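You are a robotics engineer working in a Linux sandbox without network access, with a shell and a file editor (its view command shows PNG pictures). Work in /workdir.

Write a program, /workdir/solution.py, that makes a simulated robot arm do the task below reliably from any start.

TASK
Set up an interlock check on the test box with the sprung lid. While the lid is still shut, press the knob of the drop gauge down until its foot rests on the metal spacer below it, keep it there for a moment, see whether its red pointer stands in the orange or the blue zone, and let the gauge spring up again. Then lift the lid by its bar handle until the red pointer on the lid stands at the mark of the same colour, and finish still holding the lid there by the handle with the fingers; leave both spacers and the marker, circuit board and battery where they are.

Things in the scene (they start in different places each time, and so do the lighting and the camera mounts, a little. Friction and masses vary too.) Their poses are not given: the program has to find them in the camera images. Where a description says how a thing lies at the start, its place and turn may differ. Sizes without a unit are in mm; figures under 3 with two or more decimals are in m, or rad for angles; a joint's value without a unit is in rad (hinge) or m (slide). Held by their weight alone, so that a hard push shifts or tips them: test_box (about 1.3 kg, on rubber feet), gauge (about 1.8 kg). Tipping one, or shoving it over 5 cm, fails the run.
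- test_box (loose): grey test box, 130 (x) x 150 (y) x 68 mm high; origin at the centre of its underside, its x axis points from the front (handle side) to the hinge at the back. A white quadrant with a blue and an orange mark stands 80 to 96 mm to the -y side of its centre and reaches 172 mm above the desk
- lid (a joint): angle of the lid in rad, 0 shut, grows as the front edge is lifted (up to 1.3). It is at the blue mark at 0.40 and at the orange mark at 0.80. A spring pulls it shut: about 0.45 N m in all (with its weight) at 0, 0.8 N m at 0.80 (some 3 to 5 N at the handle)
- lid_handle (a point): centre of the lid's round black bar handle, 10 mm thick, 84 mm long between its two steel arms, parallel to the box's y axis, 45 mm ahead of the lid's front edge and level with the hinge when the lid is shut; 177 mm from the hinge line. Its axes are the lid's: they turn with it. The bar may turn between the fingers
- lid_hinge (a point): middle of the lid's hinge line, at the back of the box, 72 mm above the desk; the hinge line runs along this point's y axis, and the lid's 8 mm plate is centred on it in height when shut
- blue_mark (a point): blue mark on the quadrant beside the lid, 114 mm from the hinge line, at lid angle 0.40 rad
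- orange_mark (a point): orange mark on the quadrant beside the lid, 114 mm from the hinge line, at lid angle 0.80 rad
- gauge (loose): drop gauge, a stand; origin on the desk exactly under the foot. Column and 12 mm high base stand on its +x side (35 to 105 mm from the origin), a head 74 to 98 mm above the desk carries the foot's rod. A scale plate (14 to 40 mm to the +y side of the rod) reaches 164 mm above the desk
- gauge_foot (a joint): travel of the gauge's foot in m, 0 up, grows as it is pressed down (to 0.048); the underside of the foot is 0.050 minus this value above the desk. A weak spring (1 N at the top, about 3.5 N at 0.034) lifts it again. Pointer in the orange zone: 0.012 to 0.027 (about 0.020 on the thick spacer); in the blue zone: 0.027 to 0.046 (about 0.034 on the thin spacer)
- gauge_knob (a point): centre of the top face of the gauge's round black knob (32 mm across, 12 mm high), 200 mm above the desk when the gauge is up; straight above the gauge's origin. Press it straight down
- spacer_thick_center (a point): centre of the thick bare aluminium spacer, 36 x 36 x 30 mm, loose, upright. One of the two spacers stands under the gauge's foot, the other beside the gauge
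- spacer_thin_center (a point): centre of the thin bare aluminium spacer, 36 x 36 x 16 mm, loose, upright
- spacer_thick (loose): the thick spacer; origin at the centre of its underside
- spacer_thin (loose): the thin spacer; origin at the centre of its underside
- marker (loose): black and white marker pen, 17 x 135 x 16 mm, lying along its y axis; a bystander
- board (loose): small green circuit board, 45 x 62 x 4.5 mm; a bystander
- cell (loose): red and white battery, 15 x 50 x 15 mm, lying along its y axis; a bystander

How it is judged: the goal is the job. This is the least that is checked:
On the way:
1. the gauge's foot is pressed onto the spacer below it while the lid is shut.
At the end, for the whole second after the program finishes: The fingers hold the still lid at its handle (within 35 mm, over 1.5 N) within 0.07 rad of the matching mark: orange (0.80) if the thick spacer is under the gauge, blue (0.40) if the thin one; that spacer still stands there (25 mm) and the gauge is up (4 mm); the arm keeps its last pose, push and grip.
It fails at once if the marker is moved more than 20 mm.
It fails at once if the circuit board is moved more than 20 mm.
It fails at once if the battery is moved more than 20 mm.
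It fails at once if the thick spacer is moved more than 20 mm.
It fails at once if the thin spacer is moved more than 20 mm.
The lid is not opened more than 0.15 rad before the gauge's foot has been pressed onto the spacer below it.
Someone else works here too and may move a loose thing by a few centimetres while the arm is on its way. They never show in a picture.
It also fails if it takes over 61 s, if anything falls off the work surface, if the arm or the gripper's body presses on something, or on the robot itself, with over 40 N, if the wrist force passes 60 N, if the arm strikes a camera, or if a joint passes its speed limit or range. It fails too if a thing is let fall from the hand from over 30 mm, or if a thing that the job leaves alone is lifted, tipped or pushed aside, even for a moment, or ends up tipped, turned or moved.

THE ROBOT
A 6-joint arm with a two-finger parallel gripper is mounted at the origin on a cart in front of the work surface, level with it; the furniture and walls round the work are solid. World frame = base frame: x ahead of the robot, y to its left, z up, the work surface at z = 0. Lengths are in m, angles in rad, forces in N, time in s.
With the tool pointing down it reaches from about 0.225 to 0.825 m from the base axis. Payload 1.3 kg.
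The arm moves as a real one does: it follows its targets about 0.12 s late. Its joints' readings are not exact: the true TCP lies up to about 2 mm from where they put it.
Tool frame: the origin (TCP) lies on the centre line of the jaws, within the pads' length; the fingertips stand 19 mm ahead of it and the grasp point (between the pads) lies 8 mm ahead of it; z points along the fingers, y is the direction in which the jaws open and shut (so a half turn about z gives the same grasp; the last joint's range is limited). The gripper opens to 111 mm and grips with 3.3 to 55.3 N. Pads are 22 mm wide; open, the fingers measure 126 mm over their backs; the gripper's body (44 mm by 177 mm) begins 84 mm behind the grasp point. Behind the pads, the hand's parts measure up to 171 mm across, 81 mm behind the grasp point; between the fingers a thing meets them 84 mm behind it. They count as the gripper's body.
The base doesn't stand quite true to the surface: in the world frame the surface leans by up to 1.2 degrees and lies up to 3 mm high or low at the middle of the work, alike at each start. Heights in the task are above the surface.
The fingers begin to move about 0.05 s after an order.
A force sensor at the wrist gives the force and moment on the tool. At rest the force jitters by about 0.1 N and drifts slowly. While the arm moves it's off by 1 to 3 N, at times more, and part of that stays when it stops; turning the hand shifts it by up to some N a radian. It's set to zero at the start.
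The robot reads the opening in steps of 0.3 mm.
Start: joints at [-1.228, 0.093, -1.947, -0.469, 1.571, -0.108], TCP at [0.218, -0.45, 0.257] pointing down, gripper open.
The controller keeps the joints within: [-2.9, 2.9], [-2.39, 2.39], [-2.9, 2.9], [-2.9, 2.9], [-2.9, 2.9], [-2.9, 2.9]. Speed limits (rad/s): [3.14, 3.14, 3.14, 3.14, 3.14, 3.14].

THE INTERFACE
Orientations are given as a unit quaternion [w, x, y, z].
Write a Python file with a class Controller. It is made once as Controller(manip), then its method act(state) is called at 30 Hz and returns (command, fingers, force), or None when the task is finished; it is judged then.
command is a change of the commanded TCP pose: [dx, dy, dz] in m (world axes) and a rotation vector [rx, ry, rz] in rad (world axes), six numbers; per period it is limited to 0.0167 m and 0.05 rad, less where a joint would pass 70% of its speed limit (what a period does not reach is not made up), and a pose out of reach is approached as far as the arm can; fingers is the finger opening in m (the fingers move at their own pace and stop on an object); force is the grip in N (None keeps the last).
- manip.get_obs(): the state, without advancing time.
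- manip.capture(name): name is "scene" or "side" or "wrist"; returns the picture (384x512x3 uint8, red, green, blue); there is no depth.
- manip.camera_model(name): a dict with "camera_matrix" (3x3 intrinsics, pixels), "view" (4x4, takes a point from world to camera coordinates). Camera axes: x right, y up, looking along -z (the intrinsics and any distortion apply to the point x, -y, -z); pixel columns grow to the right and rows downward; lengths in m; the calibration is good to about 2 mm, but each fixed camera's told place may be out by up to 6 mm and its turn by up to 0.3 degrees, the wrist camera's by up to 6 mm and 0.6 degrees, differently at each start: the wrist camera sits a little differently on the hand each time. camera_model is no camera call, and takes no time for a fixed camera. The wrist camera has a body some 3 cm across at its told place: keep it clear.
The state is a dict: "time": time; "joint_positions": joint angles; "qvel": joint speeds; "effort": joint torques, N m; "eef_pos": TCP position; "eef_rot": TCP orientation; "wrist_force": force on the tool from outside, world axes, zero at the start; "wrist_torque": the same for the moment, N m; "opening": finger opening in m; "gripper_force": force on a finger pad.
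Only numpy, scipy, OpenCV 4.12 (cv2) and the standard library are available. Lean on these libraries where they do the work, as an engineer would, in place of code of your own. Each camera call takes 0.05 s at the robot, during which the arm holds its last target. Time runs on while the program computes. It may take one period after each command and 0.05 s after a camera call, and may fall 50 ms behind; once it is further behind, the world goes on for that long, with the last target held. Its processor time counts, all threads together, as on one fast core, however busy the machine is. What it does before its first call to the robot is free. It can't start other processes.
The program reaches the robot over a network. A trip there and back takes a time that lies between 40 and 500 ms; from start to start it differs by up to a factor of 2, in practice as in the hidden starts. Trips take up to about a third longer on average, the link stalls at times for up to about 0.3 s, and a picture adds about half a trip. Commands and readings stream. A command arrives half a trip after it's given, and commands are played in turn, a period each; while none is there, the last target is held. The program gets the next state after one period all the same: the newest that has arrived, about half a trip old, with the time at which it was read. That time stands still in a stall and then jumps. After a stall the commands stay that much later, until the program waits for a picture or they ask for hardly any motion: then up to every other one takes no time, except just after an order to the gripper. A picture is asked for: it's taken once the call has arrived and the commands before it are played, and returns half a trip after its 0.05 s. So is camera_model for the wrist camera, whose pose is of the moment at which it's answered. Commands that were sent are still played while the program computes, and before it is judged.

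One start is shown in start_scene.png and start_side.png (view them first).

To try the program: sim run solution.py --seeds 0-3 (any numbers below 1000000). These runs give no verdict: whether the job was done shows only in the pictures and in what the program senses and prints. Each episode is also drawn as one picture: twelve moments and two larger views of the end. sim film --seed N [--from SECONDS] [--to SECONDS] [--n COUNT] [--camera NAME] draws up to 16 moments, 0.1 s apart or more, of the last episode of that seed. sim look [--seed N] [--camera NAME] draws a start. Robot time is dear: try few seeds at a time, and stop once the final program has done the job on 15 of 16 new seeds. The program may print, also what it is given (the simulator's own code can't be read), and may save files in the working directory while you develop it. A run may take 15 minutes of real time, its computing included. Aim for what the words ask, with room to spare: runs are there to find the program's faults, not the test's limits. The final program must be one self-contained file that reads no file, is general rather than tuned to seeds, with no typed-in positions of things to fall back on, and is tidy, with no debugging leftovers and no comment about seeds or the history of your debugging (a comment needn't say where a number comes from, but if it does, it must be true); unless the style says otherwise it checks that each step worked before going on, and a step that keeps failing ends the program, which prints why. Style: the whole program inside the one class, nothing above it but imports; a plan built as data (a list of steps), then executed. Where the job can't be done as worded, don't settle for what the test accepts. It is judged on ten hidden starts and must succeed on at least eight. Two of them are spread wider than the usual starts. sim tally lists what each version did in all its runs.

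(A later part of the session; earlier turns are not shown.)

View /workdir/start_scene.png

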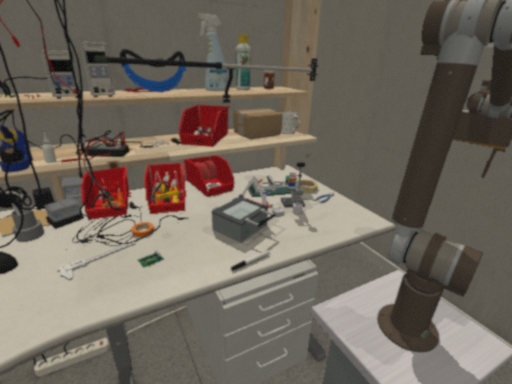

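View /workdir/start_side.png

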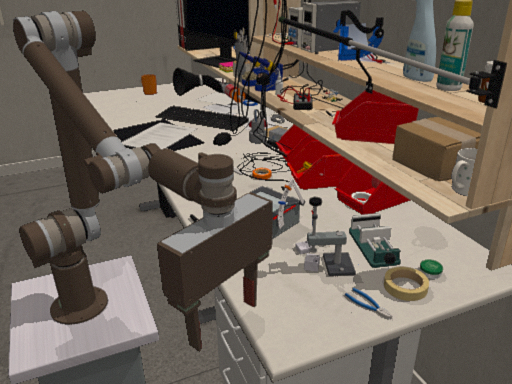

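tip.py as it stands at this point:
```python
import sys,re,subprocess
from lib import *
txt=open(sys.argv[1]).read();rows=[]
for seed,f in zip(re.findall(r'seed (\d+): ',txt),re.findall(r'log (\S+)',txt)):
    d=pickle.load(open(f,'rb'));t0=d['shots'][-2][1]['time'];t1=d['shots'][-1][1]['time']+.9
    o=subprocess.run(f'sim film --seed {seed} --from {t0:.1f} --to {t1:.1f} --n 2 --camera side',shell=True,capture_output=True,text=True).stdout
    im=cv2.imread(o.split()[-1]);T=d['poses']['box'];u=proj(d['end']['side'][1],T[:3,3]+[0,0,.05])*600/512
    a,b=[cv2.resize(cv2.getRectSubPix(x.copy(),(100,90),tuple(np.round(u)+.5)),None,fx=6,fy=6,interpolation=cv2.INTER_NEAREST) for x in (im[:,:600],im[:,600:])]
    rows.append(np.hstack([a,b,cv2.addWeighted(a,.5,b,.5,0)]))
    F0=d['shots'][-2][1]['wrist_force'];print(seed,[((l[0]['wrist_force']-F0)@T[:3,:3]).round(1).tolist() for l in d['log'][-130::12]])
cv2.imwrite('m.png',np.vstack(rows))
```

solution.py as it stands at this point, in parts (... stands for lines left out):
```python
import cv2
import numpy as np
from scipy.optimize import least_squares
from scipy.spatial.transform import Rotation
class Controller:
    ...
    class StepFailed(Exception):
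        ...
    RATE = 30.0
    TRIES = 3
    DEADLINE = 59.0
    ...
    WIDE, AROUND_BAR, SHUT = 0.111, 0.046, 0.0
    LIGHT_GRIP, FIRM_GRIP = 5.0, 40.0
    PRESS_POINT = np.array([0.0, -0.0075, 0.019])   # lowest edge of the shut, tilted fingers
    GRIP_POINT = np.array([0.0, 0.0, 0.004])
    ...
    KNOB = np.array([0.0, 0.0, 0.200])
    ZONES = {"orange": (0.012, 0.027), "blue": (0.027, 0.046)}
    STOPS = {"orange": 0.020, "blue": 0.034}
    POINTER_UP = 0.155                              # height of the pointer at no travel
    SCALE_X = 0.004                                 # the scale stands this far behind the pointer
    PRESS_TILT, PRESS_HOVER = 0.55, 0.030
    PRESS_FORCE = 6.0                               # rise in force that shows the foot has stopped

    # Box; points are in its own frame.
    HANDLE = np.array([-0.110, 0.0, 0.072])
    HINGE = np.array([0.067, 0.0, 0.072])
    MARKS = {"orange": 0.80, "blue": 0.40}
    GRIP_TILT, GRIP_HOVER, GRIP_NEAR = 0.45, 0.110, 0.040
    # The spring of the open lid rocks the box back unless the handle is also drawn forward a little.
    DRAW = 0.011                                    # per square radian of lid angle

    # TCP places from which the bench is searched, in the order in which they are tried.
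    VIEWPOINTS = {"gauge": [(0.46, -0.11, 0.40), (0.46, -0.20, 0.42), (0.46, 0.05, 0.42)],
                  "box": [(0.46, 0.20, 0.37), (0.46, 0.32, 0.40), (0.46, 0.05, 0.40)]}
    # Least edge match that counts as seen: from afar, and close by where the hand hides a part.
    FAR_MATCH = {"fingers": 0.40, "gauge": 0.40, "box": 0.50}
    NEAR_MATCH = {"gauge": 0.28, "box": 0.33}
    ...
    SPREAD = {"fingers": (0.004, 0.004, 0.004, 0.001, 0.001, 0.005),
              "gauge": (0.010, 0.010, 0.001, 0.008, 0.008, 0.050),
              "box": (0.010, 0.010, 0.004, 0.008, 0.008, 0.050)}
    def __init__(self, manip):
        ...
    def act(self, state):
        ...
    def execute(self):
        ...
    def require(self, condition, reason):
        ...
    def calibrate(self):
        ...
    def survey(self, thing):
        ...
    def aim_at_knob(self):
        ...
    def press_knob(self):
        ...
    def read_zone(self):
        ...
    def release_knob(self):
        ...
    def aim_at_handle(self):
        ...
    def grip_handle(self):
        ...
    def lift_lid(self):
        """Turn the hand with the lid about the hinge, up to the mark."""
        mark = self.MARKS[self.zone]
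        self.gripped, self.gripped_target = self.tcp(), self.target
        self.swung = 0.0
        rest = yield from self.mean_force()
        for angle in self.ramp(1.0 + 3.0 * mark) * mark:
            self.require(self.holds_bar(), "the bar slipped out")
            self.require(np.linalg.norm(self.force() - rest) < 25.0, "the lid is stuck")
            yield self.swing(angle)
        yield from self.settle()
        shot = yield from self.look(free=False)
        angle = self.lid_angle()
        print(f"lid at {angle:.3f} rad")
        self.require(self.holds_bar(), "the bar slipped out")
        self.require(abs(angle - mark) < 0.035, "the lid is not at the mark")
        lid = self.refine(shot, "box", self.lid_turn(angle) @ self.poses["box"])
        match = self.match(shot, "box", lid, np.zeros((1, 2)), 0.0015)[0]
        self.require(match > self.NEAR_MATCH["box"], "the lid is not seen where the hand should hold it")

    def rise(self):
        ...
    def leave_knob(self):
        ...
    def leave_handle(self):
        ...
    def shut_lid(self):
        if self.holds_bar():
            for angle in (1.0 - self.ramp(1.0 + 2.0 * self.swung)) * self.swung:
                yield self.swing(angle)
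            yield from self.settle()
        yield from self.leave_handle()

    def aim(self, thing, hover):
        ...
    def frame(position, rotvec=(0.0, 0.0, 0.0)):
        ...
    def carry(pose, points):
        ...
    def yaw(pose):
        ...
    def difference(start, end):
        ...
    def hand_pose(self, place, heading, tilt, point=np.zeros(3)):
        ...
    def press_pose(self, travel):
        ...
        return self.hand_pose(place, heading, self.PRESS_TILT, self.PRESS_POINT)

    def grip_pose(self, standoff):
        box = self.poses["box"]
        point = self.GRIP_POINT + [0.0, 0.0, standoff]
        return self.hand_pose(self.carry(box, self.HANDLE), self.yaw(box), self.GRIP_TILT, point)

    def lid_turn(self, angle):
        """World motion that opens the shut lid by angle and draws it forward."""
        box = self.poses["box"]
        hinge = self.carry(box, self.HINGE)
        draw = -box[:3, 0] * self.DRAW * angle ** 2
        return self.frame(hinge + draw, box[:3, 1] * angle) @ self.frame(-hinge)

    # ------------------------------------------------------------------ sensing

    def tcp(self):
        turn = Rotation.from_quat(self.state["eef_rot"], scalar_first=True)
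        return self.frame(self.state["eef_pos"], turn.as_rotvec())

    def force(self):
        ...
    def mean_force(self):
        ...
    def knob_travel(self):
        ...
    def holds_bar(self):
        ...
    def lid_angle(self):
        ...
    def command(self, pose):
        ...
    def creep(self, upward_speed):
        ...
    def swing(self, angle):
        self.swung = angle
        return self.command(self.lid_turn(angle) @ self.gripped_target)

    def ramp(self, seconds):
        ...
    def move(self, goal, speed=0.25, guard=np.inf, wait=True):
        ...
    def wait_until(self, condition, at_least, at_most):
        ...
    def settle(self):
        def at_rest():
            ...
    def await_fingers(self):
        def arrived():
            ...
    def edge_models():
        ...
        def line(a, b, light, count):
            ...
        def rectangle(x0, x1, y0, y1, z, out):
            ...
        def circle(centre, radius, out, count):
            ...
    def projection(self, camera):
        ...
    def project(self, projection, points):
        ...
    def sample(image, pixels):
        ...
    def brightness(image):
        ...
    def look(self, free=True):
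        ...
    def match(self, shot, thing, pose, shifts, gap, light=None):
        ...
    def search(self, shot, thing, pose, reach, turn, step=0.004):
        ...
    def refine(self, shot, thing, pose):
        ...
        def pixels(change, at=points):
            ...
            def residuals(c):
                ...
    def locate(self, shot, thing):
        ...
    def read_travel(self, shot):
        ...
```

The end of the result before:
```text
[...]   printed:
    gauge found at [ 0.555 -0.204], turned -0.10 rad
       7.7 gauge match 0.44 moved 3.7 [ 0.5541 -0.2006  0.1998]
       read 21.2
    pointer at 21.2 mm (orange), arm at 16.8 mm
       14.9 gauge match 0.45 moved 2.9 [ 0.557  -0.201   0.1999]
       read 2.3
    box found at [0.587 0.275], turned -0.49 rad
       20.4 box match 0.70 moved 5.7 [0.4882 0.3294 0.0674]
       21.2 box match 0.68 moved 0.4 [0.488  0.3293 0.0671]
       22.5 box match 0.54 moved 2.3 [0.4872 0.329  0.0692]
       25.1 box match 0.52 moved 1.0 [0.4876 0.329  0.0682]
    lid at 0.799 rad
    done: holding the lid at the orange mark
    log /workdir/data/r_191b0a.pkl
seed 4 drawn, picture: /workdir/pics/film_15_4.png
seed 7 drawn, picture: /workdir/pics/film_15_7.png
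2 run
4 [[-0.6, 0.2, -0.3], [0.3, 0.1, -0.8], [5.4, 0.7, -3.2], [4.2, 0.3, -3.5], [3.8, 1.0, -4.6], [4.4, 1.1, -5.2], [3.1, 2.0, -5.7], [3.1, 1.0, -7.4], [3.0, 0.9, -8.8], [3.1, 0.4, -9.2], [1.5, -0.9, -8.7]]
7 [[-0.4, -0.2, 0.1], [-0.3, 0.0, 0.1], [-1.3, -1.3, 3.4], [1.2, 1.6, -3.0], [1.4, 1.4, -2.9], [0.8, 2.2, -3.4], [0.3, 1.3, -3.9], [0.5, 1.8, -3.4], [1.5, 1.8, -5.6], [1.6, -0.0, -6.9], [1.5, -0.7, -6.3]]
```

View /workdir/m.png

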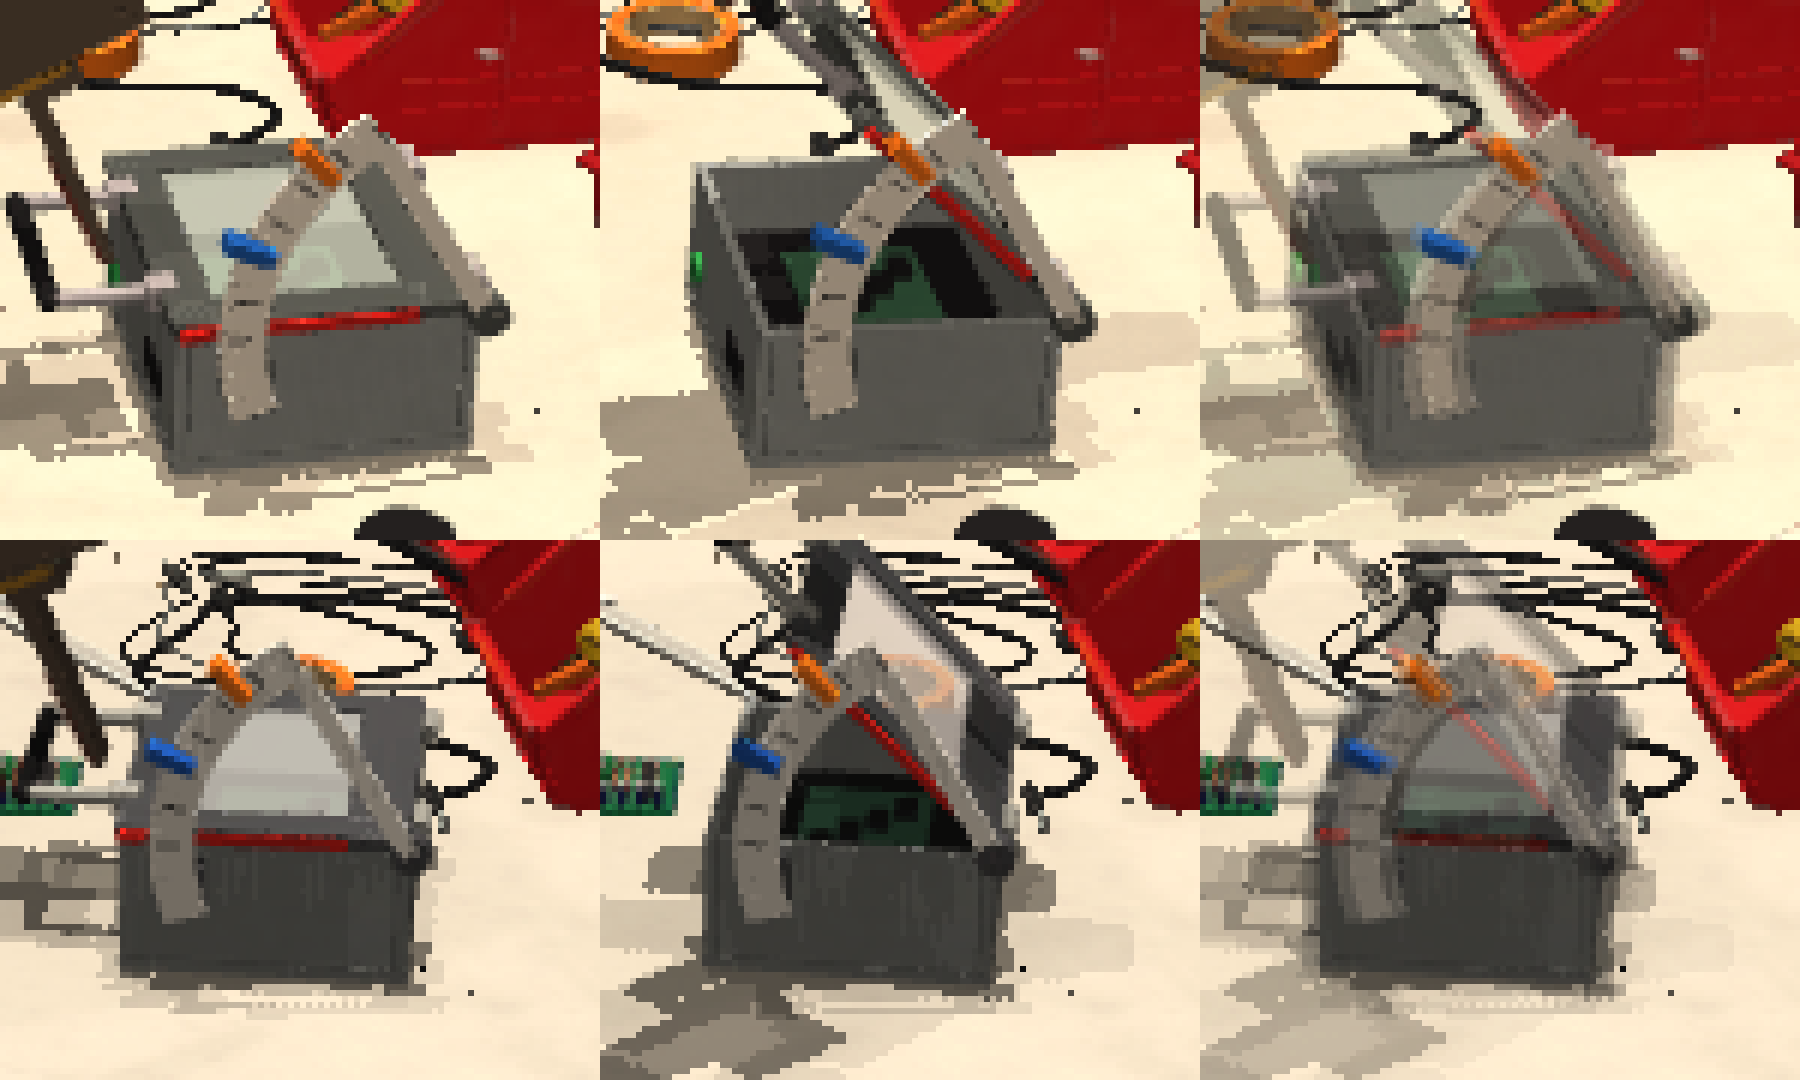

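```bash
cd /workdir; cp solution.py sol_v3.py; python3 - <<'E'
s=open('solution.py').read()
def rep(a,b):
    global s
    assert s.count(a)==1,a
    s=s.replace(a,b)
rep('''0.45, 0.110, 0.040
    # The spring of the open lid rocks the box back unless the handle is also drawn forward a little.
    DRAW = 0.011                                    # per square radian of lid angle
''','''0.50, 0.110, 0.040
    # The spring of the open lid would rock the box back. Against that the handle is drawn forward
    # a little, and the hand turns ahead of the lid so that the pads' friction bears some of it.
    DRAW = 0.007                                    # per square radian of lid angle
    TWIST = 0.12                                    # per radian of lid angle
''')
rep('''        return self.command(self.lid_turn(angle) @ self.gripped_target)''','''        twist = self.turn_about(self.HANDLE, self.TWIST * angle)
        return self.command(self.lid_turn(angle) @ twist @ self.gripped_target)''')
i=s.index("    def lid_turn");j=s.index("    # ------------------------------------------------------------------ sensing")
s=s[:i]+'''    def turn_about(self, point, angle):
        """World motion that turns about a line parallel to the hinge through a point of the box."""
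        box = self.poses["box"]
        centre = self.carry(box, point)
        return self.frame(centre, box[:3, 1] * angle) @ self.frame(-centre)

    def lid_turn(self, angle):
        """World motion that opens the shut lid by angle and draws it forward."""
        draw = -self.poses["box"][:3, 0] * self.DRAW * angle ** 2
        return self.frame(draw) @ self.turn_about(self.HINGE, angle)

'''+s[j:]
open('solution.py','w').write(s)
E
cat solution.py wrap.py > dev.py; sim run dev.py --seeds 4,7 | tee run5.txt | grep -v '^       '; python3 tip.py run5.txt
```

View /workdir/m.png

```text
seed 4: ran (31.44 s, 0.88 s of it while the program computed)
  peaks (forces smoothed over 0.04 s; joint_speed as a share of its limit): {'wrist_N': 11.44, 'joint_speed': 0.55}
  printed:
    gauge found at [ 0.469 -0.234], turned -0.63 rad
    pointer at 22.2 mm (orange), arm at 17.6 mm
    box found at [0.632 0.145], turned -0.25 rad
    lid at 0.797 rad
    done: holding the lid at the orange mark
    log /workdir/data/r_fead82.pkl
seed 7: ran (32.37 s, 0.51 s of it while the program computed)
  peaks (forces smoothed over 0.04 s; joint_speed as a share of its limit): {'wrist_N': 10.37, 'joint_speed': 0.45}
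  printed:
    gauge found at [ 0.555 -0.204], turned -0.10 rad
    pointer at 21.2 mm (orange), arm at 16.8 mm
    box found at [0.587 0.275], turned -0.49 rad
    lid at 0.798 rad
    done: holding the lid at the orange mark
    log /workdir/data/r_7f92dc.pkl
seed 4 drawn, picture: /workdir/pics/film_17_4.png
seed 7 drawn, picture: /workdir/pics/film_17_7.png
2 run
4 [[0.9, 0.0, -0.7], [2.1, -0.2, -1.1], [5.3, 0.9, -2.4], [5.0, 0.3, -3.1], [5.0, 1.2, -3.2], [4.9, 1.5, -3.9], [4.5, 1.2, -4.3], [4.0, 0.9, -5.7], [3.9, 0.7, -6.7], [3.7, 1.2, -7.5], [2.2, -1.2, -6.5]]
7 [[-0.2, 0.1, -0.1], [-0.3, 0.6, -0.1], [1.1, 1.2, 1.2], [0.9, 0.6, -2.5], [1.0, 1.4, -2.0], [-0.0, 1.8, -2.2], [-0.3, 1.8, -2.4], [1.2, 1.6, -2.7], [2.0, 2.2, -4.5], [2.1, 0.5, -4.5], [2.0, -0.6, -4.7]]
```

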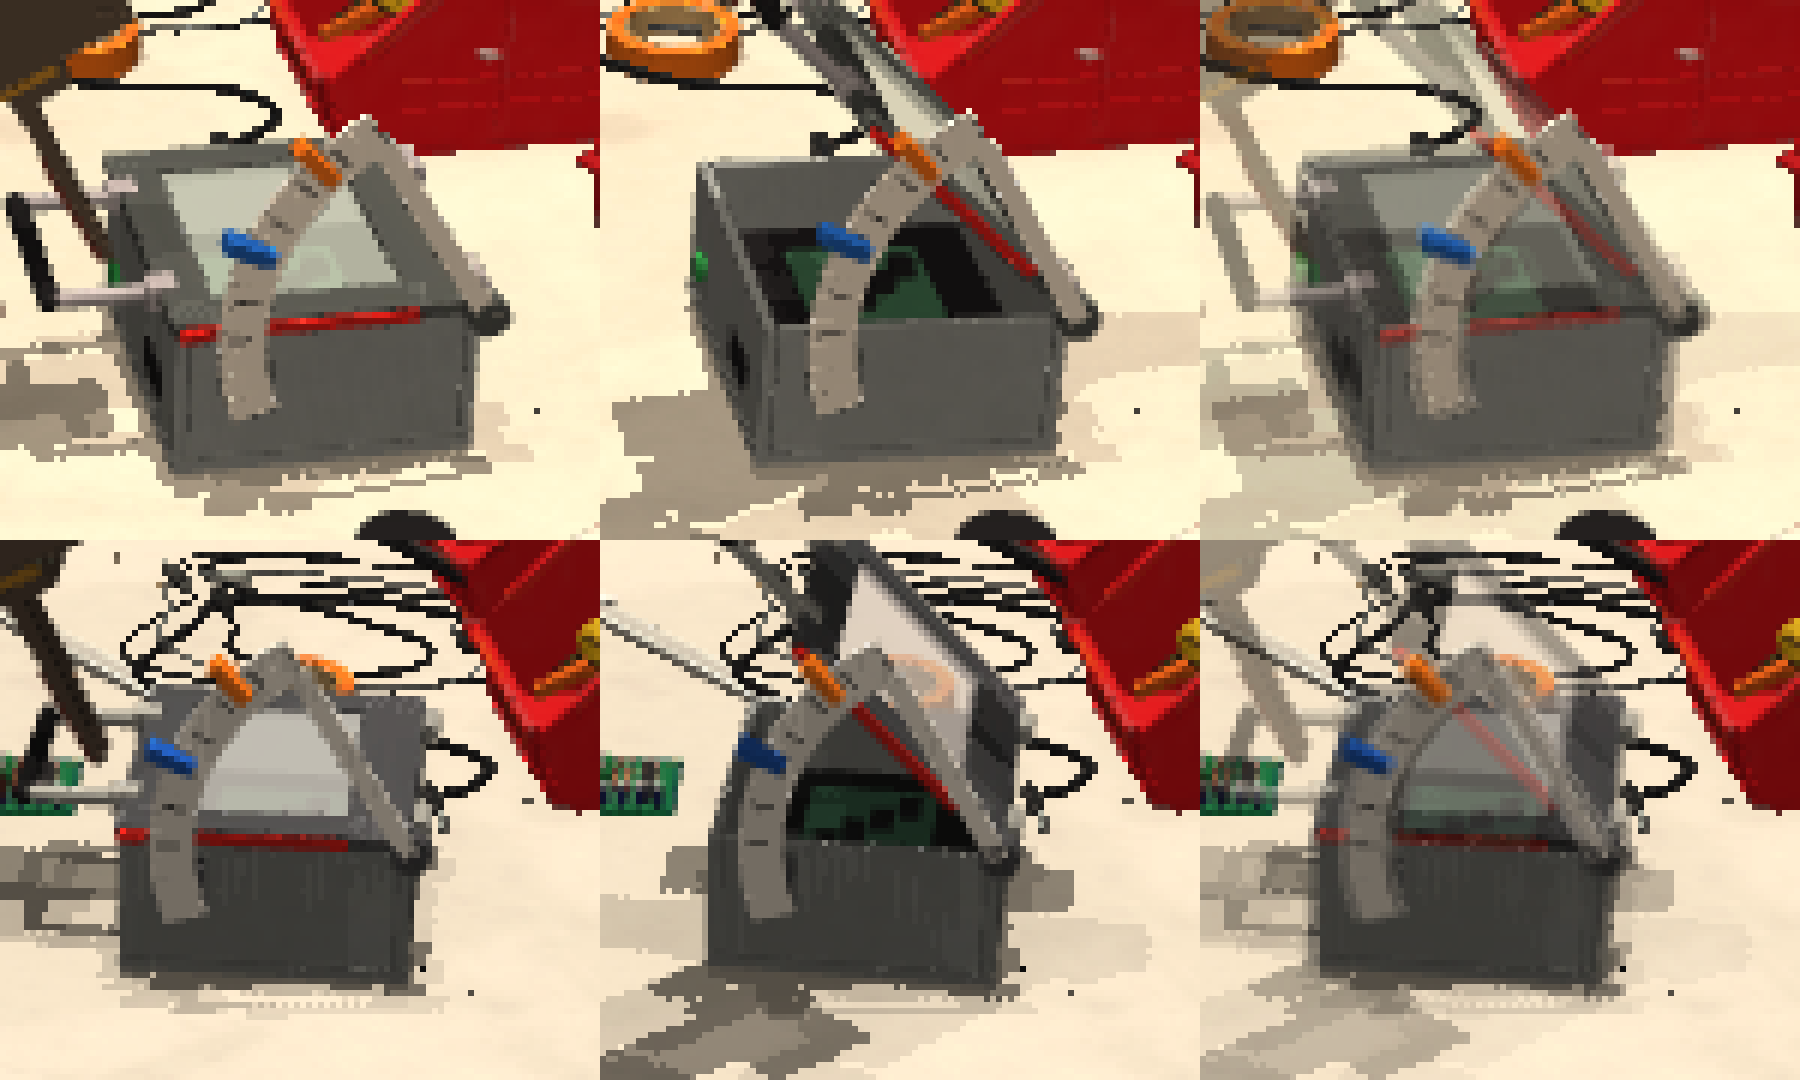

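```bash
cd /workdir; python3 - <<'E'
s=open('solution.py').read()
def rep(a,b):
    global s
    assert s.count(a)==1,a
    s=s.replace(a,b)
rep('''    DRAW = 0.007                                    # per square radian of lid angle
''','''    DRAW_ON_WAY, DRAW_AT_MARK = 0.003, 0.007        # per square radian of lid angle
''')
i=s.index("    def lid_turn");j=s.index("    # ------------------------------------------------------------------ sensing")
s=s[:i]+'''    def draw(self, distance):
        """World motion towards the front of the box."""
        return self.frame(-self.poses["box"][:3, 0] * distance)

    def lid_turn(self, angle):
        """World motion that opens the shut lid by angle."""
        return self.draw(self.DRAW_ON_WAY * angle ** 2) @ self.turn_about(self.HINGE, angle)

'''+s[j:]
rep('''        yield from self.settle()
        shot = yield from self.look(free=False)
''','''        yield from self.settle()
        draw = self.draw(self.DRAW_AT_MARK * mark ** 2)
        yield from self.move(draw @ self.target, speed=0.006)
        shot = yield from self.look(free=False)
''')
rep('"box", self.lid_turn(angle) @','"box", draw @ self.lid_turn(angle) @')
open('solution.py','w').write(s)
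E
cat solution.py wrap.py > dev.py; sim run dev.py --seeds 4,1 | tee run6.txt | grep -v '^       '; python3 tip.py run6.txt
```

View /workdir/m.png

```text
seed 4: ran (32.44 s, 0.7 s of it while the program computed)
  peaks (forces smoothed over 0.04 s; joint_speed as a share of its limit): {'wrist_N': 11.44, 'joint_speed': 0.55}
  printed:
    gauge found at [ 0.469 -0.234], turned -0.63 rad
    pointer at 22.2 mm (orange), arm at 17.6 mm
    box found at [0.632 0.145], turned -0.25 rad
    lid at 0.796 rad
    done: holding the lid at the orange mark
    log /workdir/data/r_13ba7b.pkl
seed 1: ran (32.42 s, 0.67 s of it while the program computed)
  peaks (forces smoothed over 0.04 s; joint_speed as a share of its limit): {'wrist_N': 11.37, 'joint_speed': 0.65}
  printed:
    gauge found at [ 0.565 -0.143], turned -0.21 rad
    pointer at 20.9 mm (orange), arm at 17.3 mm
    box found at [0.6  0.16], turned 0.27 rad
    lid at 0.803 rad
    done: holding the lid at the orange mark
    log /workdir/data/r_4f662e.pkl
seed 1 drawn, picture: /workdir/pics/film_19_1.png
seed 4 drawn, picture: /workdir/pics/film_19_4.png
2 run
4 [[4.6, 0.7, -3.5], [4.9, 1.2, -3.2], [3.9, 1.9, -4.2], [3.4, 1.5, -3.6], [4.1, 1.0, -5.4], [3.8, 0.5, -6.2], [2.9, 0.8, -6.7], [2.0, -0.0, -6.7], [1.7, -0.8, -6.8], [1.9, -0.9, -7.0], [2.3, 0.5, -7.0]]
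1 [[4.3, 0.2, -2.7], [4.5, 0.4, -3.1], [3.7, 0.6, -2.5], [2.0, 0.9, -1.9], [2.6, 0.2, -4.1], [2.5, 0.5, -4.7], [2.2, 0.2, -4.6], [2.7, 0.5, -5.4], [2.2, 0.7, -5.6], [2.3, 0.6, -5.7], [2.4, 0.8, -5.6]]
```

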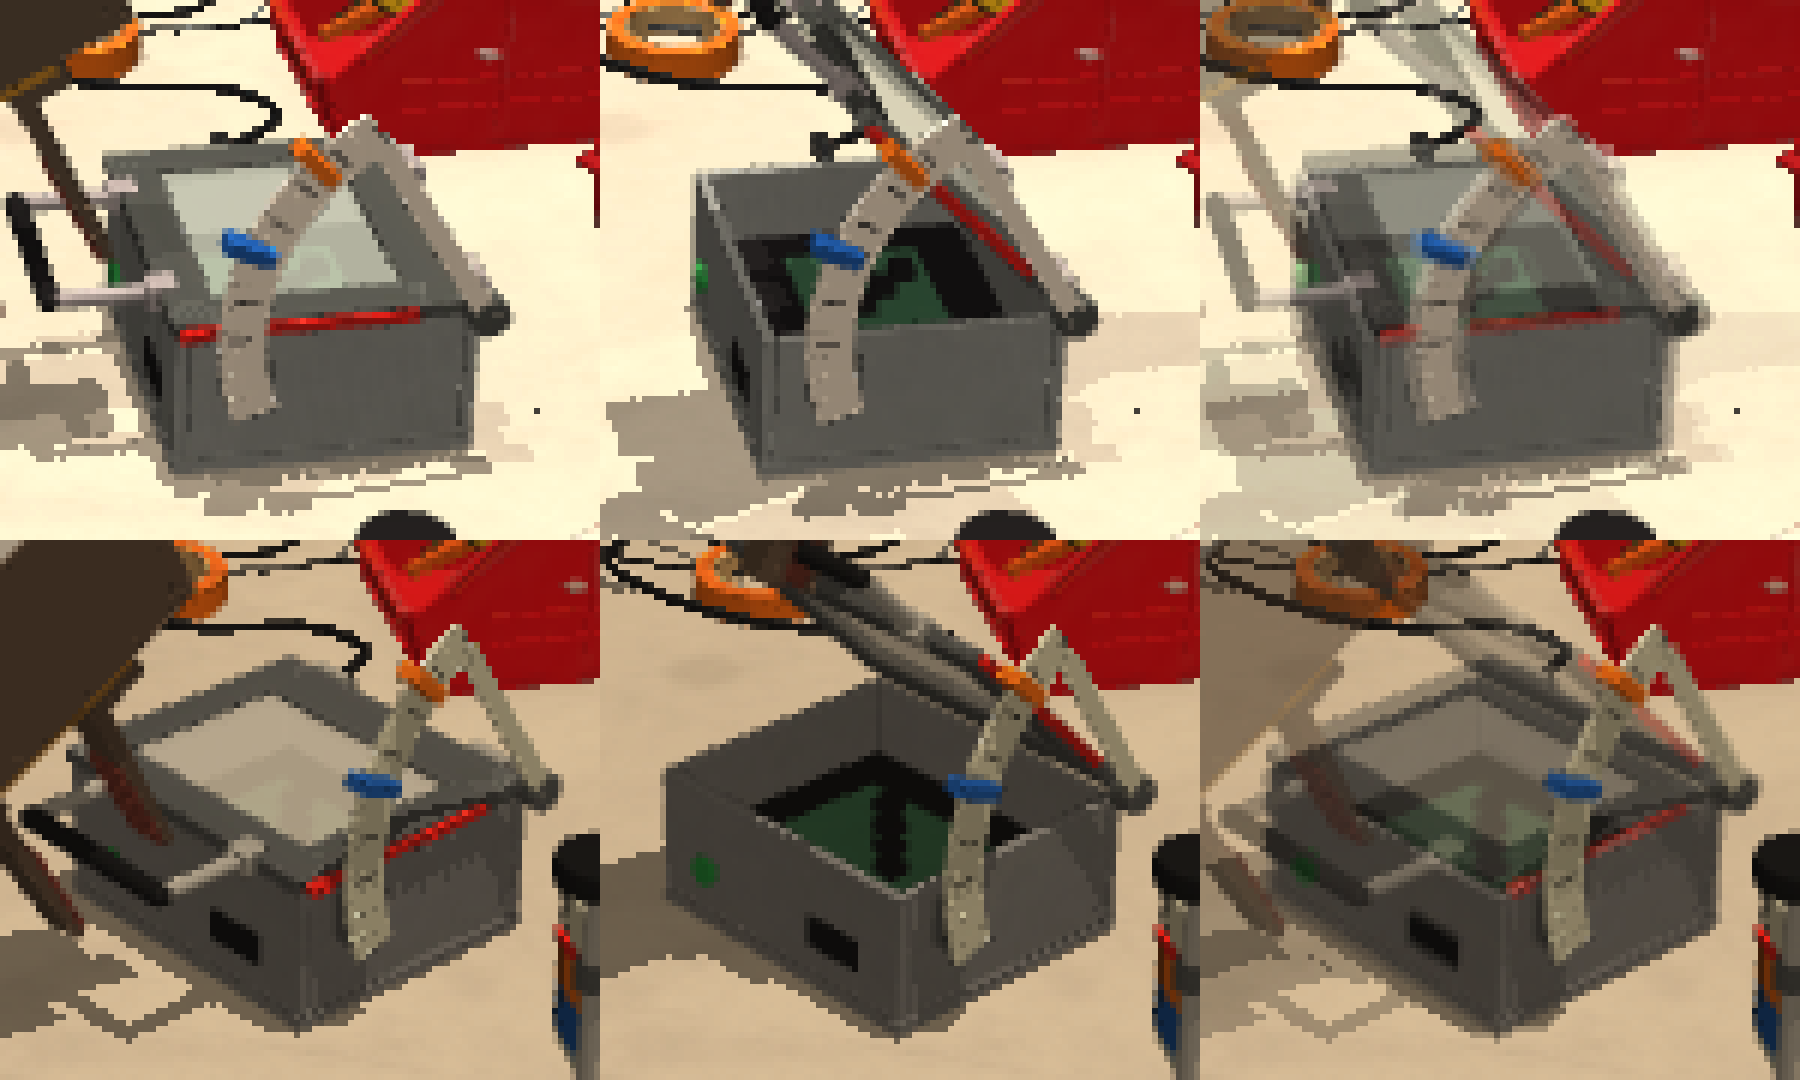

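```bash
cd /workdir; sed -n 1,400p solution.py; awk 'length>110' solution.py
```

```bash
cd /workdir; sed -n 400,600p solution.py
```

```text
import cv2
import numpy as np
from scipy.optimize import least_squares
from scipy.spatial.transform import Rotation


class Controller:
    """Interlock check: press the drop gauge, read its zone, hold the lid at the matching mark.

    Things are found by fitting edge models to wrist-camera pictures. Poses are 4x4 matrices.
    Every step is a generator that yields one command per period and raises StepFailed if its
    own check fails.
    """

    class StepFailed(Exception):
        """A step did not have the effect it should have had."""

    RATE = 30.0
    TRIES = 3
    DEADLINE = 59.0

    # Gripper; points are in the tool frame.
    WIDE, AROUND_BAR, SHUT = 0.111, 0.046, 0.0
    LIGHT_GRIP, FIRM_GRIP = 5.0, 40.0
    PRESS_POINT = np.array([0.0, -0.0075, 0.019])   # lowest edge of the shut, tilted fingers
    GRIP_POINT = np.array([0.0, 0.0, 0.004])

    # Gauge; points are in its own frame.
    KNOB = np.array([0.0, 0.0, 0.200])
    ZONES = {"orange": (0.012, 0.027), "blue": (0.027, 0.046)}
    STOPS = {"orange": 0.020, "blue": 0.034}
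    POINTER_UP = 0.155                              # height of the pointer at no travel
    SCALE_X = 0.004                                 # the scale stands this far behind the pointer
    PRESS_TILT, PRESS_HOVER = 0.55, 0.030
    PRESS_FORCE = 6.0                               # rise in force that shows the foot has stopped

    # Box; points are in its own frame.
    HANDLE = np.array([-0.110, 0.0, 0.072])
    HINGE = np.array([0.067, 0.0, 0.072])
    MARKS = {"orange": 0.80, "blue": 0.40}
    GRIP_TILT, GRIP_HOVER, GRIP_NEAR = 0.50, 0.110, 0.040
    # The spring of the open lid would rock the box back. Against that the handle is drawn forward
    # a little, and the hand turns ahead of the lid so that the pads' friction bears some of it.
    DRAW_ON_WAY, DRAW_AT_MARK = 0.003, 0.007        # per square radian of lid angle
    TWIST = 0.12                                    # per radian of lid angle

    # TCP places from which the bench is searched, in the order in which they are tried.
    VIEWPOINTS = {"gauge": [(0.46, -0.11, 0.40), (0.46, -0.20, 0.42), (0.46, 0.05, 0.42)],
                  "box": [(0.46, 0.20, 0.37), (0.46, 0.32, 0.40), (0.46, 0.05, 0.40)]}
    # Least edge match that counts as seen: from afar, and close by where the hand hides a part.
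    FAR_MATCH = {"fingers": 0.40, "gauge": 0.40, "box": 0.50}
    NEAR_MATCH = {"gauge": 0.28, "box": 0.33}
    # How far an edge fit may stray from a level pose on the bench: x, y, z and the three turns.
    SPREAD = {"fingers": (0.004, 0.004, 0.004, 0.001, 0.001, 0.005),
              "gauge": (0.010, 0.010, 0.001, 0.008, 0.008, 0.050),
              "box": (0.010, 0.010, 0.004, 0.008, 0.008, 0.050)}

    def __init__(self, manip):
        cv2.setNumThreads(1)
        self.manip = manip
        self.models = self.edge_models()
        self.state = None
        self.fresh = True           # False while the link is stalled
        self.target = None          # commanded TCP pose
        self.opening, self.grip = self.WIDE, self.FIRM_GRIP
        self.intrinsics = self.mount = None
        self.poses = {}
        self.zone = None
        self.gripped = self.gripped_target = None   # measured and commanded TCP pose, lid shut
        self.swung = 0.0            # commanded lid angle
        # After a failure the plan runs "undo" and goes on from the step named by "retry".
        self.plan = [
            dict(name="calibrate camera", do=self.calibrate),
            dict(name="find gauge", do=lambda: self.survey("gauge")),
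            dict(name="aim at knob", do=self.aim_at_knob, undo=self.rise, retry="find gauge"),
            dict(name="press knob", do=self.press_knob, undo=self.leave_knob, retry="aim at knob"),
            dict(name="read pointer", do=self.read_zone, undo=self.leave_knob, retry="aim at knob"),
            dict(name="release knob", do=self.release_knob),
            dict(name="find box", do=lambda: self.survey("box")),
            dict(name="aim at handle", do=self.aim_at_handle, undo=self.rise, retry="find box"),
            dict(name="grip handle", do=self.grip_handle, undo=self.leave_handle, retry="aim at handle"),
            dict(name="lift lid", do=self.lift_lid, undo=self.shut_lid, retry="aim at handle"),
        ]
        self.runner = self.execute()

    # ------------------------------------------------------------------ execution

    def act(self, state):
        self.fresh = self.state is None or state["time"] > self.state["time"]
        self.state = state
        if state["time"] > self.DEADLINE:
            print("stopped: out of time")
            return None
        command = next(self.runner, None)
        return None if command is None else (command, self.opening, self.grip)

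    def execute(self):
        self.target = self.tcp()
        names = [step["name"] for step in self.plan]
        failures = dict.fromkeys(names, 0)
        index = 0
        while index < len(self.plan):
            step = self.plan[index]
            try:
                yield from step["do"]()
                index += 1
            except self.StepFailed as reason:
                name = step["name"]
                failures[name] += 1
                print(f"{self.state['time']:.1f} s: '{name}' failed: {reason}")
                if "undo" in step:
                    yield from step["undo"]()
                if failures[name] == self.TRIES:
                    print(f"stopped: '{name}' failed {self.TRIES} times")
                    return
                index = names.index(step.get("retry", name))
        print(f"done: holding the lid at the {self.zone} mark")

    def require(self, condition, reason):
        if not condition:
            raise self.StepFailed(reason)

    # ------------------------------------------------------------------ steps

    def calibrate(self):
        """Correct the told camera mount by where the open fingers appear in the picture."""
        yield from self.move(self.hand_pose(self.VIEWPOINTS["gauge"][0], 0.0, 0.25))
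        camera = self.manip.camera_model("wrist")
        self.state = self.manip.get_obs()
        self.intrinsics = np.asarray(camera["camera_matrix"])
        self.mount = np.linalg.inv(np.asarray(camera["view"]) @ self.tcp())
        image, _ = yield from self.look()
        shot = image, self.projection(self.mount)
        fingers, match = self.search(shot, "fingers", np.eye(4), 0.012, 0.0, 0.002)
        self.require(match > self.FAR_MATCH["fingers"], f"fingers not seen (match {match:.2f})")
        self.mount = np.linalg.inv(self.refine(shot, "fingers", fingers)) @ self.mount

    def survey(self, thing):
        """Search the bench for a thing from high up."""
        self.opening = self.WIDE
        for place in self.VIEWPOINTS[thing]:
            yield from self.move(self.hand_pose(place, 0.0, 0.25))
            shot = yield from self.look()
            camera = self.tcp() @ self.mount
            ahead = camera[:3, 3] - camera[:3, 2] * (camera[2, 3] - 0.1) / camera[2, 2]
            pose, match = self.search(shot, thing, self.frame([*ahead[:2], 0.0]), 0.17, 1.04)
            if match > self.FAR_MATCH[thing]:
                print(f"{thing} found at {pose[:2, 3].round(3)}, turned {self.yaw(pose):.2f} rad")
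                self.poses[thing] = pose
                return
        raise self.StepFailed(f"the {thing} is not in sight")

    def aim_at_knob(self):
        self.opening, self.grip = self.SHUT, self.FIRM_GRIP
        yield from self.move(self.press_pose(-0.08), wait=False)
        yield from self.aim("gauge", lambda: self.press_pose(-self.PRESS_HOVER))

    def press_knob(self):
        """Push the knob down until the foot stops, then keep a light push on it for a second."""
        yield from self.move(self.press_pose(0.006), speed=0.03, guard=10.0)
        rest = yield from self.mean_force()
        while (self.force() - rest)[2] < self.PRESS_FORCE:
            self.require(self.knob_travel() < 0.042, "the foot met no spacer")
            self.require(np.linalg.norm(self.force() - rest) < 15.0, "the knob pushes sideways")
            yield self.creep(-0.006)
        pushes = []
        for _ in range(int(self.RATE)):
            pushes.append((self.force() - rest)[2])
            yield self.creep(np.clip(0.0003 * (pushes[-1] - self.PRESS_FORCE - 1.0), -0.001, 0.005))
        self.require(np.median(pushes[-10:]) > 0.7 * self.PRESS_FORCE, "the foot rests on nothing")

    def read_zone(self):
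        """See which zone the pointer is in; the depth of the press has to agree."""
        shot = yield from self.look(free=False)
        seen, felt = self.read_travel(shot), self.knob_travel()
        self.zone = next((z for z, (lo, hi) in self.ZONES.items() if lo <= seen < hi), None)
        print(f"pointer at {seen * 1e3:.1f} mm ({self.zone}), arm at {felt * 1e3:.1f} mm")
        self.require(self.zone is not None, "the pointer is in neither zone")
        self.require(abs(felt - self.STOPS[self.zone]) < 0.008, "pointer and arm disagree")

    def release_knob(self):
        yield from self.leave_knob()
        shot = yield from self.look()
        self.locate(shot, "gauge")
        travel = self.read_travel(shot)
        self.require(travel < 0.008, f"the gauge stays {travel * 1e3:.0f} mm down")
        yield from self.rise()

    def aim_at_handle(self):
        self.opening, self.grip = self.AROUND_BAR, self.LIGHT_GRIP
        for standoff in (self.GRIP_HOVER, self.GRIP_NEAR):
            yield from self.aim("box", lambda: self.grip_pose(standoff))

    def grip_handle(self):
        """Centre the bar between the fingers, touch it lightly, then grip it firmly."""
        yield from self.move(self.grip_pose(0.0), speed=0.02, guard=8.0)
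        shot = yield from self.look()
        moved = self.locate(shot, "box")
        self.require(moved < 0.008, f"the box has moved by {moved * 1e3:.0f} mm")
        yield from self.move(self.grip_pose(0.0), speed=0.02, guard=8.0)
        self.opening = self.SHUT
        yield from self.await_fingers()
        self.grip = self.FIRM_GRIP
        yield from self.await_fingers()
        self.require(self.holds_bar(), f"no bar in the fingers ({self.state['opening'] * 1e3:.1f} mm)")

    def lift_lid(self):
        """Turn the hand with the lid about the hinge, up to the mark."""
        mark = self.MARKS[self.zone]
        self.gripped, self.gripped_target = self.tcp(), self.target
        self.swung = 0.0
        rest = yield from self.mean_force()
        for angle in self.ramp(1.0 + 3.0 * mark) * mark:
            self.require(self.holds_bar(), "the bar slipped out")
            self.require(np.linalg.norm(self.force() - rest) < 25.0, "the lid is stuck")
            yield self.swing(angle)
        yield from self.settle()
        draw = self.draw(self.DRAW_AT_MARK * mark ** 2)
        yield from self.move(draw @ self.target, speed=0.006)
        shot = yield from self.look(free=False)
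        angle = self.lid_angle()
        print(f"lid at {angle:.3f} rad")
        self.require(self.holds_bar(), "the bar slipped out")
        self.require(abs(angle - mark) < 0.035, "the lid is not at the mark")
        lid = self.refine(shot, "box", draw @ self.lid_turn(angle) @ self.poses["box"])
        match = self.match(shot, "box", lid, np.zeros((1, 2)), 0.0015)[0]
        self.require(match > self.NEAR_MATCH["box"], "the lid is not seen where the hand should hold it")

    def rise(self):
        above = self.target.copy()
        above[2, 3] = max(above[2, 3], 0.32)
        yield from self.move(above, wait=False)

    def leave_knob(self):
        above = self.target.copy()
        above[2, 3] = self.press_pose(-self.PRESS_HOVER)[2, 3]
        yield from self.move(above, speed=0.07)

    def leave_handle(self):
        self.opening = self.AROUND_BAR
        yield from self.await_fingers()
        yield from self.move(self.target @ self.frame([0.0, 0.0, -self.GRIP_HOVER]), speed=0.1)

    def shut_lid(self):
        if self.holds_bar():
            for angle in (1.0 - self.ramp(1.0 + 2.0 * self.swung)) * self.swung:
                yield self.swing(angle)
            yield from self.settle()
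        yield from self.leave_handle()

    def aim(self, thing, hover):
        """Hover near a thing and look again until it is where it was last seen."""
        for _ in range(4):
            yield from self.move(hover(), guard=15.0)
            shot = yield from self.look()
            if self.locate(shot, thing) < 0.005:
                return
        raise self.StepFailed(f"the {thing} does not stay in place")

    # ------------------------------------------------------------------ geometry

    @staticmethod
    def frame(position, rotvec=(0.0, 0.0, 0.0)):
        pose = np.eye(4)
        pose[:3, :3] = Rotation.from_rotvec(rotvec).as_matrix()
        pose[:3, 3] = position
        return pose

    @staticmethod
    def carry(pose, points):
        return points @ pose[:3, :3].T + pose[:3, 3]

    @staticmethod
    def yaw(pose):
        return np.arctan2(pose[1, 0], pose[0, 0])

    @staticmethod
    def difference(start, end):
        """Shift and rotation vector, in world axes, from one pose to another."""
        turn = Rotation.from_matrix(end[:3, :3] @ start[:3, :3].T).as_rotvec()
        return np.r_[end[:3, 3] - start[:3, 3], turn]

    def hand_pose(self, place, heading, tilt, point=np.zeros(3)):
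        """Tool point at place; jaws open along heading, fingers tilted from down towards it."""
        turn = Rotation.from_euler("ZY", [heading, -tilt]) * Rotation.from_euler("ZX", [np.pi / 2, np.pi])
        return self.frame(place - turn.apply(point), turn.as_rotvec())

    def press_pose(self, travel):
        gauge = self.poses["gauge"]
        place = self.carry(gauge, self.KNOB) - [0.0, 0.0, travel]
        heading = np.clip(self.yaw(gauge), -0.8, 0.55)      # keeps the last joint in its range
        return self.hand_pose(place, heading, self.PRESS_TILT, self.PRESS_POINT)

    def grip_pose(self, standoff):
        box = self.poses["box"]
        point = self.GRIP_POINT + [0.0, 0.0, standoff]
        return self.hand_pose(self.carry(box, self.HANDLE), self.yaw(box), self.GRIP_TILT, point)

    def turn_about(self, point, angle):
        """World motion that turns about a line parallel to the hinge through a point of the box."""
        box = self.poses["box"]
        centre = self.carry(box, point)
        return self.frame(centre, box[:3, 1] * angle) @ self.frame(-centre)

    def draw(self, distance):
        """World motion towards the front of the box."""
        return self.frame(-self.poses["box"][:3, 0] * distance)

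    def lid_turn(self, angle):
        """World motion that opens the shut lid by angle."""
        return self.draw(self.DRAW_ON_WAY * angle ** 2) @ self.turn_about(self.HINGE, angle)

    # ------------------------------------------------------------------ sensing

    def tcp(self):
        turn = Rotation.from_quat(self.state["eef_rot"], scalar_first=True)
        return self.frame(self.state["eef_pos"], turn.as_rotvec())

    def force(self):
        return np.asarray(self.state["wrist_force"])

    def mean_force(self):
        samples = []
        for _ in range(6):
            yield np.zeros(6)
            samples.append(self.force())
        return np.mean(samples, axis=0)

    def knob_travel(self):
        return self.carry(self.poses["gauge"], self.KNOB)[2] - self.carry(self.tcp(), self.PRESS_POINT)[2]

    def holds_bar(self):
        return 0.006 < self.state["opening"] < 0.014 and self.state["gripper_force"] > 5.0

    def lid_angle(self):
        """Lid angle from the height to which the hand has carried the bar."""
        box = self.poses["box"]
        motion = np.linalg.inv(box) @ self.tcp() @ np.linalg.inv(self.gripped) @ box
        height = (self.carry(motion, self.HANDLE) - self.HINGE)[2]
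        return np.arcsin(np.clip(height / np.linalg.norm(self.HANDLE - self.HINGE), -1.0, 1.0))

    # ------------------------------------------------------------------ motion

    def command(self, pose):
        change = self.difference(self.target, pose)
        self.target = pose
        return change

    def creep(self, upward_speed):
        """One period of slow vertical motion; none while the readings are stale."""
        rise = upward_speed / self.RATE if self.fresh else 0.0
        return self.command(self.frame([0.0, 0.0, rise]) @ self.target)

    def swing(self, angle):
        self.swung = angle
        twist = self.turn_about(self.HANDLE, self.TWIST * angle)
        return self.command(self.lid_turn(angle) @ twist @ self.gripped_target)

    def ramp(self, seconds):
        """Smooth progress from 0 to 1, one value per period."""
        u = np.linspace(0.0, 1.0, int(np.ceil(seconds * self.RATE)) + 1)[1:]
        return u * u * (3.0 - 2.0 * u)

    def move(self, goal, speed=0.25, guard=np.inf, wait=True):
        """Straight move at a mean speed; it fails if the wrist force changes by guard."""
        start, rest = self.target, self.force()
        change = self.difference(start, goal)
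        distance, angle = np.linalg.norm(change[:3]), np.linalg.norm(change[3:])
        if distance < 0.0003 and angle < 0.003:
            return
        for u in self.ramp(max(distance / speed, angle / 0.9, 2.0 * np.sqrt(distance), 0.2)):
            if np.linalg.norm(self.force() - rest) > guard:
                break
            pose = self.frame(np.zeros(3), u * change[3:]) @ start
            pose[:3, 3] = start[:3, 3] + u * change[:3]
            yield self.command(pose)
        else:
            if wait:
                yield from self.settle()
        if np.linalg.norm(self.force() - rest) > guard:
            yield self.command(self.tcp())
            raise self.StepFailed("bumped into something")

    def wait_until(self, condition, at_least, at_most):
        """Hold still until condition has been true for several fresh readings in a row."""
        start, waited, count = self.state["time"], 0.0, 0
        while waited < at_most and (count < 4 or waited < at_least):
            yield np.zeros(6)
            if self.fresh:
                waited = self.state["time"] - start
                count = count + 1 if condition() else 0

    def settle(self):
        def at_rest():
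            near = np.linalg.norm(self.state["eef_pos"] - self.target[:3, 3]) < 0.004
            return near and np.abs(self.state["qvel"]).max() < 0.03
        yield from self.wait_until(at_rest, 0.4, 1.4)

    def await_fingers(self):
        def arrived():
            return [line((x, y0 + 5, z), (x, y1 - 5, z), (s, 0, 0), 6) for x, s in ((x0, -out), (x1, out))] + \
            turned = [pose @ self.frame(np.zeros(3), (0.0, 0.0, i * turn_step)) for i in range(-turns, turns + 1)]
            scores = np.array([self.match(shot, thing, p, shifts, max(0.8 * step, 0.0012), light) for p in turned])
```

```text
        def arrived():
            if self.opening == self.SHUT:
                return self.state["gripper_force"] > 0.6 * self.grip or self.state["opening"] < 0.003
            return abs(self.state["opening"] - self.opening) < 0.002
        yield from self.wait_until(arrived, 0.2, 2.0)

    # ------------------------------------------------------------------ vision

    @staticmethod
    def edge_models():
        """Rows of an edge point and the direction towards the lighter side of the edge."""
        def line(a, b, light, count):
            return np.c_[np.linspace(a, b, count) * 1e-3, np.tile(light, (count, 1))]

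        def rectangle(x0, x1, y0, y1, z, out):
            return [line((x, y0 + 5, z), (x, y1 - 5, z), (s, 0, 0), 6) for x, s in ((x0, -out), (x1, out))] + \
                   [line((x0 + 5, y, z), (x1 - 5, y, z), (0, s, 0), 6) for y, s in ((y0, -out), (y1, out))]

        def circle(centre, radius, out, count):
            a = np.arange(count) * 2 * np.pi / count
            radial = np.c_[np.cos(a), np.sin(a), np.zeros(count)]
            return np.c_[(radial * radius + centre) * 1e-3, radial * out]

        lid, window = rectangle(-65, 65, -75, 75, 76, 1), rectangle(-45, 36, -56, 56, 76, -1)
        bar = [line((-110 + 5 * s, -35, 72), (-110 + 5 * s, 35, 72), (s, 0, 0), 10) for s in (-1, 1)]
        knob = [circle((0, 0, z), 16, 1, 16) for z in (189, 199)]
        base = rectangle(35, 105, -45, 45, 12, 1)
        studs = [circle((68, 0, 99), 9, -1, 8)] + [circle((70, y, 13), 5, -1, 4) for y in (-36, 36)]
        fingers = [edge for s in (-1, 1) for edge in (
            line((-8, 55.5 * s, 19), (8, 55.5 * s, 19), (0, -s, 0), 8),
            line((11, 59 * s, 19), (11, 60.5 * s, 19), (1, 0, 0), 3),
            line((-10, 55.5 * s, 15), (-10, 55.5 * s, -10), (-0.7, -0.7 * s, 0), 5),
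            line((11, 61.5 * s, 16), (11, 62.5 * s, -10), (0.7, 0.7 * s, 0), 5))]
        return {"box": np.vstack(lid + window + bar), "gauge": np.vstack(knob + base + studs),
                "fingers": np.vstack(fingers)}

    def projection(self, camera):
        return self.intrinsics @ np.diag([1.0, -1.0, -1.0]) @ np.linalg.inv(camera)[:3]

    def project(self, projection, points):
        pixels = self.carry(projection, points)
        return pixels[..., :2] / pixels[..., 2:]

    @staticmethod
    def sample(image, pixels):
        pixels = pixels.astype(np.float32)
        return cv2.remap(image, pixels[..., 0], pixels[..., 1], cv2.INTER_LINEAR,
                         borderMode=cv2.BORDER_REPLICATE)

    @staticmethod
    def brightness(image):
        return cv2.GaussianBlur(image.astype(np.float32).mean(axis=2), (0, 0), 0.7)

    def look(self, free=True):
        """Wrist picture with its projection. A free arm at rest also shows its true target."""
        image = self.manip.capture("wrist")
        yield np.zeros(6)
        error = self.difference(self.target, self.tcp())
        if free and (np.linalg.norm(error[:3]) > 0.0015 or np.linalg.norm(error[3:]) > 0.01):
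            self.target = self.tcp()
        return image, self.projection(self.tcp() @ self.mount)

    def match(self, shot, thing, pose, shifts, gap, light=None):
        """Mean contrast (-1 to 1) across a model's edges, for each x-y shift of its pose."""
        image, projection = shot
        light = np.log(self.brightness(image) + 10.0) if light is None else light
        points, normals = np.hsplit(self.models[thing], 2)
        sides = self.carry(pose, np.vstack([points + gap * normals, points - gap * normals]))
        a = self.carry(projection, sides).astype(np.float32)
        b = (shifts @ projection[:, :2].T).astype(np.float32)
        u, v, w = (b[:, [i]] + a[:, i] for i in range(3))
        values = cv2.remap(light, u / w, v / w, cv2.INTER_LINEAR, borderMode=cv2.BORDER_REPLICATE)
        lighter, darker = np.hsplit(values, 2)
        return np.clip((lighter - darker) / 0.4, -1.0, 1.0).mean(axis=1)

    def search(self, shot, thing, pose, reach, turn, step=0.004):
        """Best place within reach and turn of pose, on finer and finer grids, and its match."""
        light = np.log(self.brightness(shot[0]) + 10.0)
        turn_step = 0.08
        while step > 0.0004:
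            count, turns = round(reach / step), round(turn / turn_step)
            shifts = np.mgrid[-count:count + 1, -count:count + 1].reshape(2, -1).T * step
            turned = [pose @ self.frame(np.zeros(3), (0.0, 0.0, i * turn_step)) for i in range(-turns, turns + 1)]
            scores = np.array([self.match(shot, thing, p, shifts, max(0.8 * step, 0.0012), light) for p in turned])
            i, j = np.unravel_index(scores.argmax(), scores.shape)
            pose = self.frame([*shifts[j], 0.0]) @ turned[i]
            reach, turn = 1.5 * step, min(turn, 1.5 * turn_step)
            step, turn_step = step / 2, turn_step / 2
        return pose, scores.max()

    def refine(self, shot, thing, pose):
        """Least-squares fit of a nearly right pose to the edges in the picture."""
        image, projection = shot
        spread = np.array(self.SPREAD[thing])
        light = self.brightness(image)
        points, normals = np.hsplit(self.models[thing], 2)

        def pixels(change, at=points):
            return self.project(projection, self.carry(pose @ self.frame(change[:3], change[3:]), at))

        change = np.zeros(6)
        for reach in (5.0, 3.0, 2.0):
            here = pixels(change)
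            across = pixels(change, points + 1e-3 * normals) - here
            across /= np.linalg.norm(across, axis=1, keepdims=True)
            offsets = np.arange(-reach - 0.75, reach + 0.76, 0.125)
            profile = self.sample(light, here[:, None] + offsets[:, None] * across[:, None])
            rise = cv2.GaussianBlur(profile[:, 12:] - profile[:, :-12], (9, 1), 0)
            best = rise.argmax(axis=1)
            found = (rise.max(axis=1) > 10.0) & (best > 0) & (best < rise.shape[1] - 1)
            edges = here + offsets[best + 6, None] * across

            def residuals(c):
                miss = ((pixels(c) - edges) * across).sum(axis=1)[found]
                return np.r_[np.arcsinh(miss), c / spread]

            change = least_squares(residuals, change, x_scale=spread, max_nfev=8).x
        return pose @ self.frame(change[:3], change[3:])

    def locate(self, shot, thing):
        """Update a thing's pose from close by; return how far its knob or handle has moved."""
        old = self.poses[thing]
        level = self.frame([*old[:2, 3], 0.0], (0.0, 0.0, self.yaw(old)))
        pose, match = self.search(shot, thing, level, 0.064, 0.32)
        self.require(match > self.NEAR_MATCH[thing], f"lost sight of the {thing} (match {match:.2f})")
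        self.poses[thing] = self.refine(shot, thing, pose)
        point = self.KNOB if thing == "gauge" else self.HANDLE
        return np.linalg.norm(self.carry(self.poses[thing], point) - self.carry(old, point))

    def read_travel(self, shot):
        """Travel shown by the gauge's red pointer against the orange and blue zones."""
        image, projection = shot
        gauge = self.poses["gauge"]
        travel = np.arange(-0.024, 0.068, 0.0005)
        y, z = np.meshgrid(np.linspace(0.020, 0.030, 11), self.POINTER_UP - travel)
        scale = self.carry(gauge, np.dstack([np.full_like(y, self.SCALE_X), y, z]))
        strip = self.sample(image, self.project(projection, scale)).astype(np.float32) / 255.0
        hue, saturation, _ = cv2.split(cv2.cvtColor(strip, cv2.COLOR_RGB2HSV))
        red = (((hue < 10) | (hue > 340)) & (saturation > 0.45)).mean(axis=1)
        colours = {"orange": ((hue > 12) & (hue < 40) & (saturation > 0.45)).mean(axis=1),
                   "blue": ((hue > 200) & (hue < 260) & (saturation > 0.3)).mean(axis=1)}

        # Slide the known zones along the strip to where they cover their colours best.
        step = travel[1] - travel[0]
        along = travel - np.arange(-0.018, 0.018, step)[:, None]
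        fit = sum(np.where((along >= lo) & (along < hi), 1.0, -0.5) @ colours[zone] * step / (hi - lo)
                  for zone, (lo, hi) in self.ZONES.items())
        self.require(fit.max() > 0.6, "the gauge's zones are not in sight")
        best = int(np.median(np.flatnonzero(fit > fit.max() - 0.01)))
        red[(along[best] < -0.005) | (along[best] > 0.055)] = 0.0
        self.require(red.sum() > 2.0, "the gauge's pointer is not in sight")
        seen = np.median(along[best][red > 0.5 * red.max()])

        # Seen from above, the pointer lies over a lower part of the scale than it stands at.
        eye = self.carry(np.linalg.inv(gauge), -np.linalg.solve(projection[:, :3], projection[:, 3]))
        return seen - self.SCALE_X * (eye[2] - self.POINTER_UP + seen) / (self.SCALE_X - eye[0])
```

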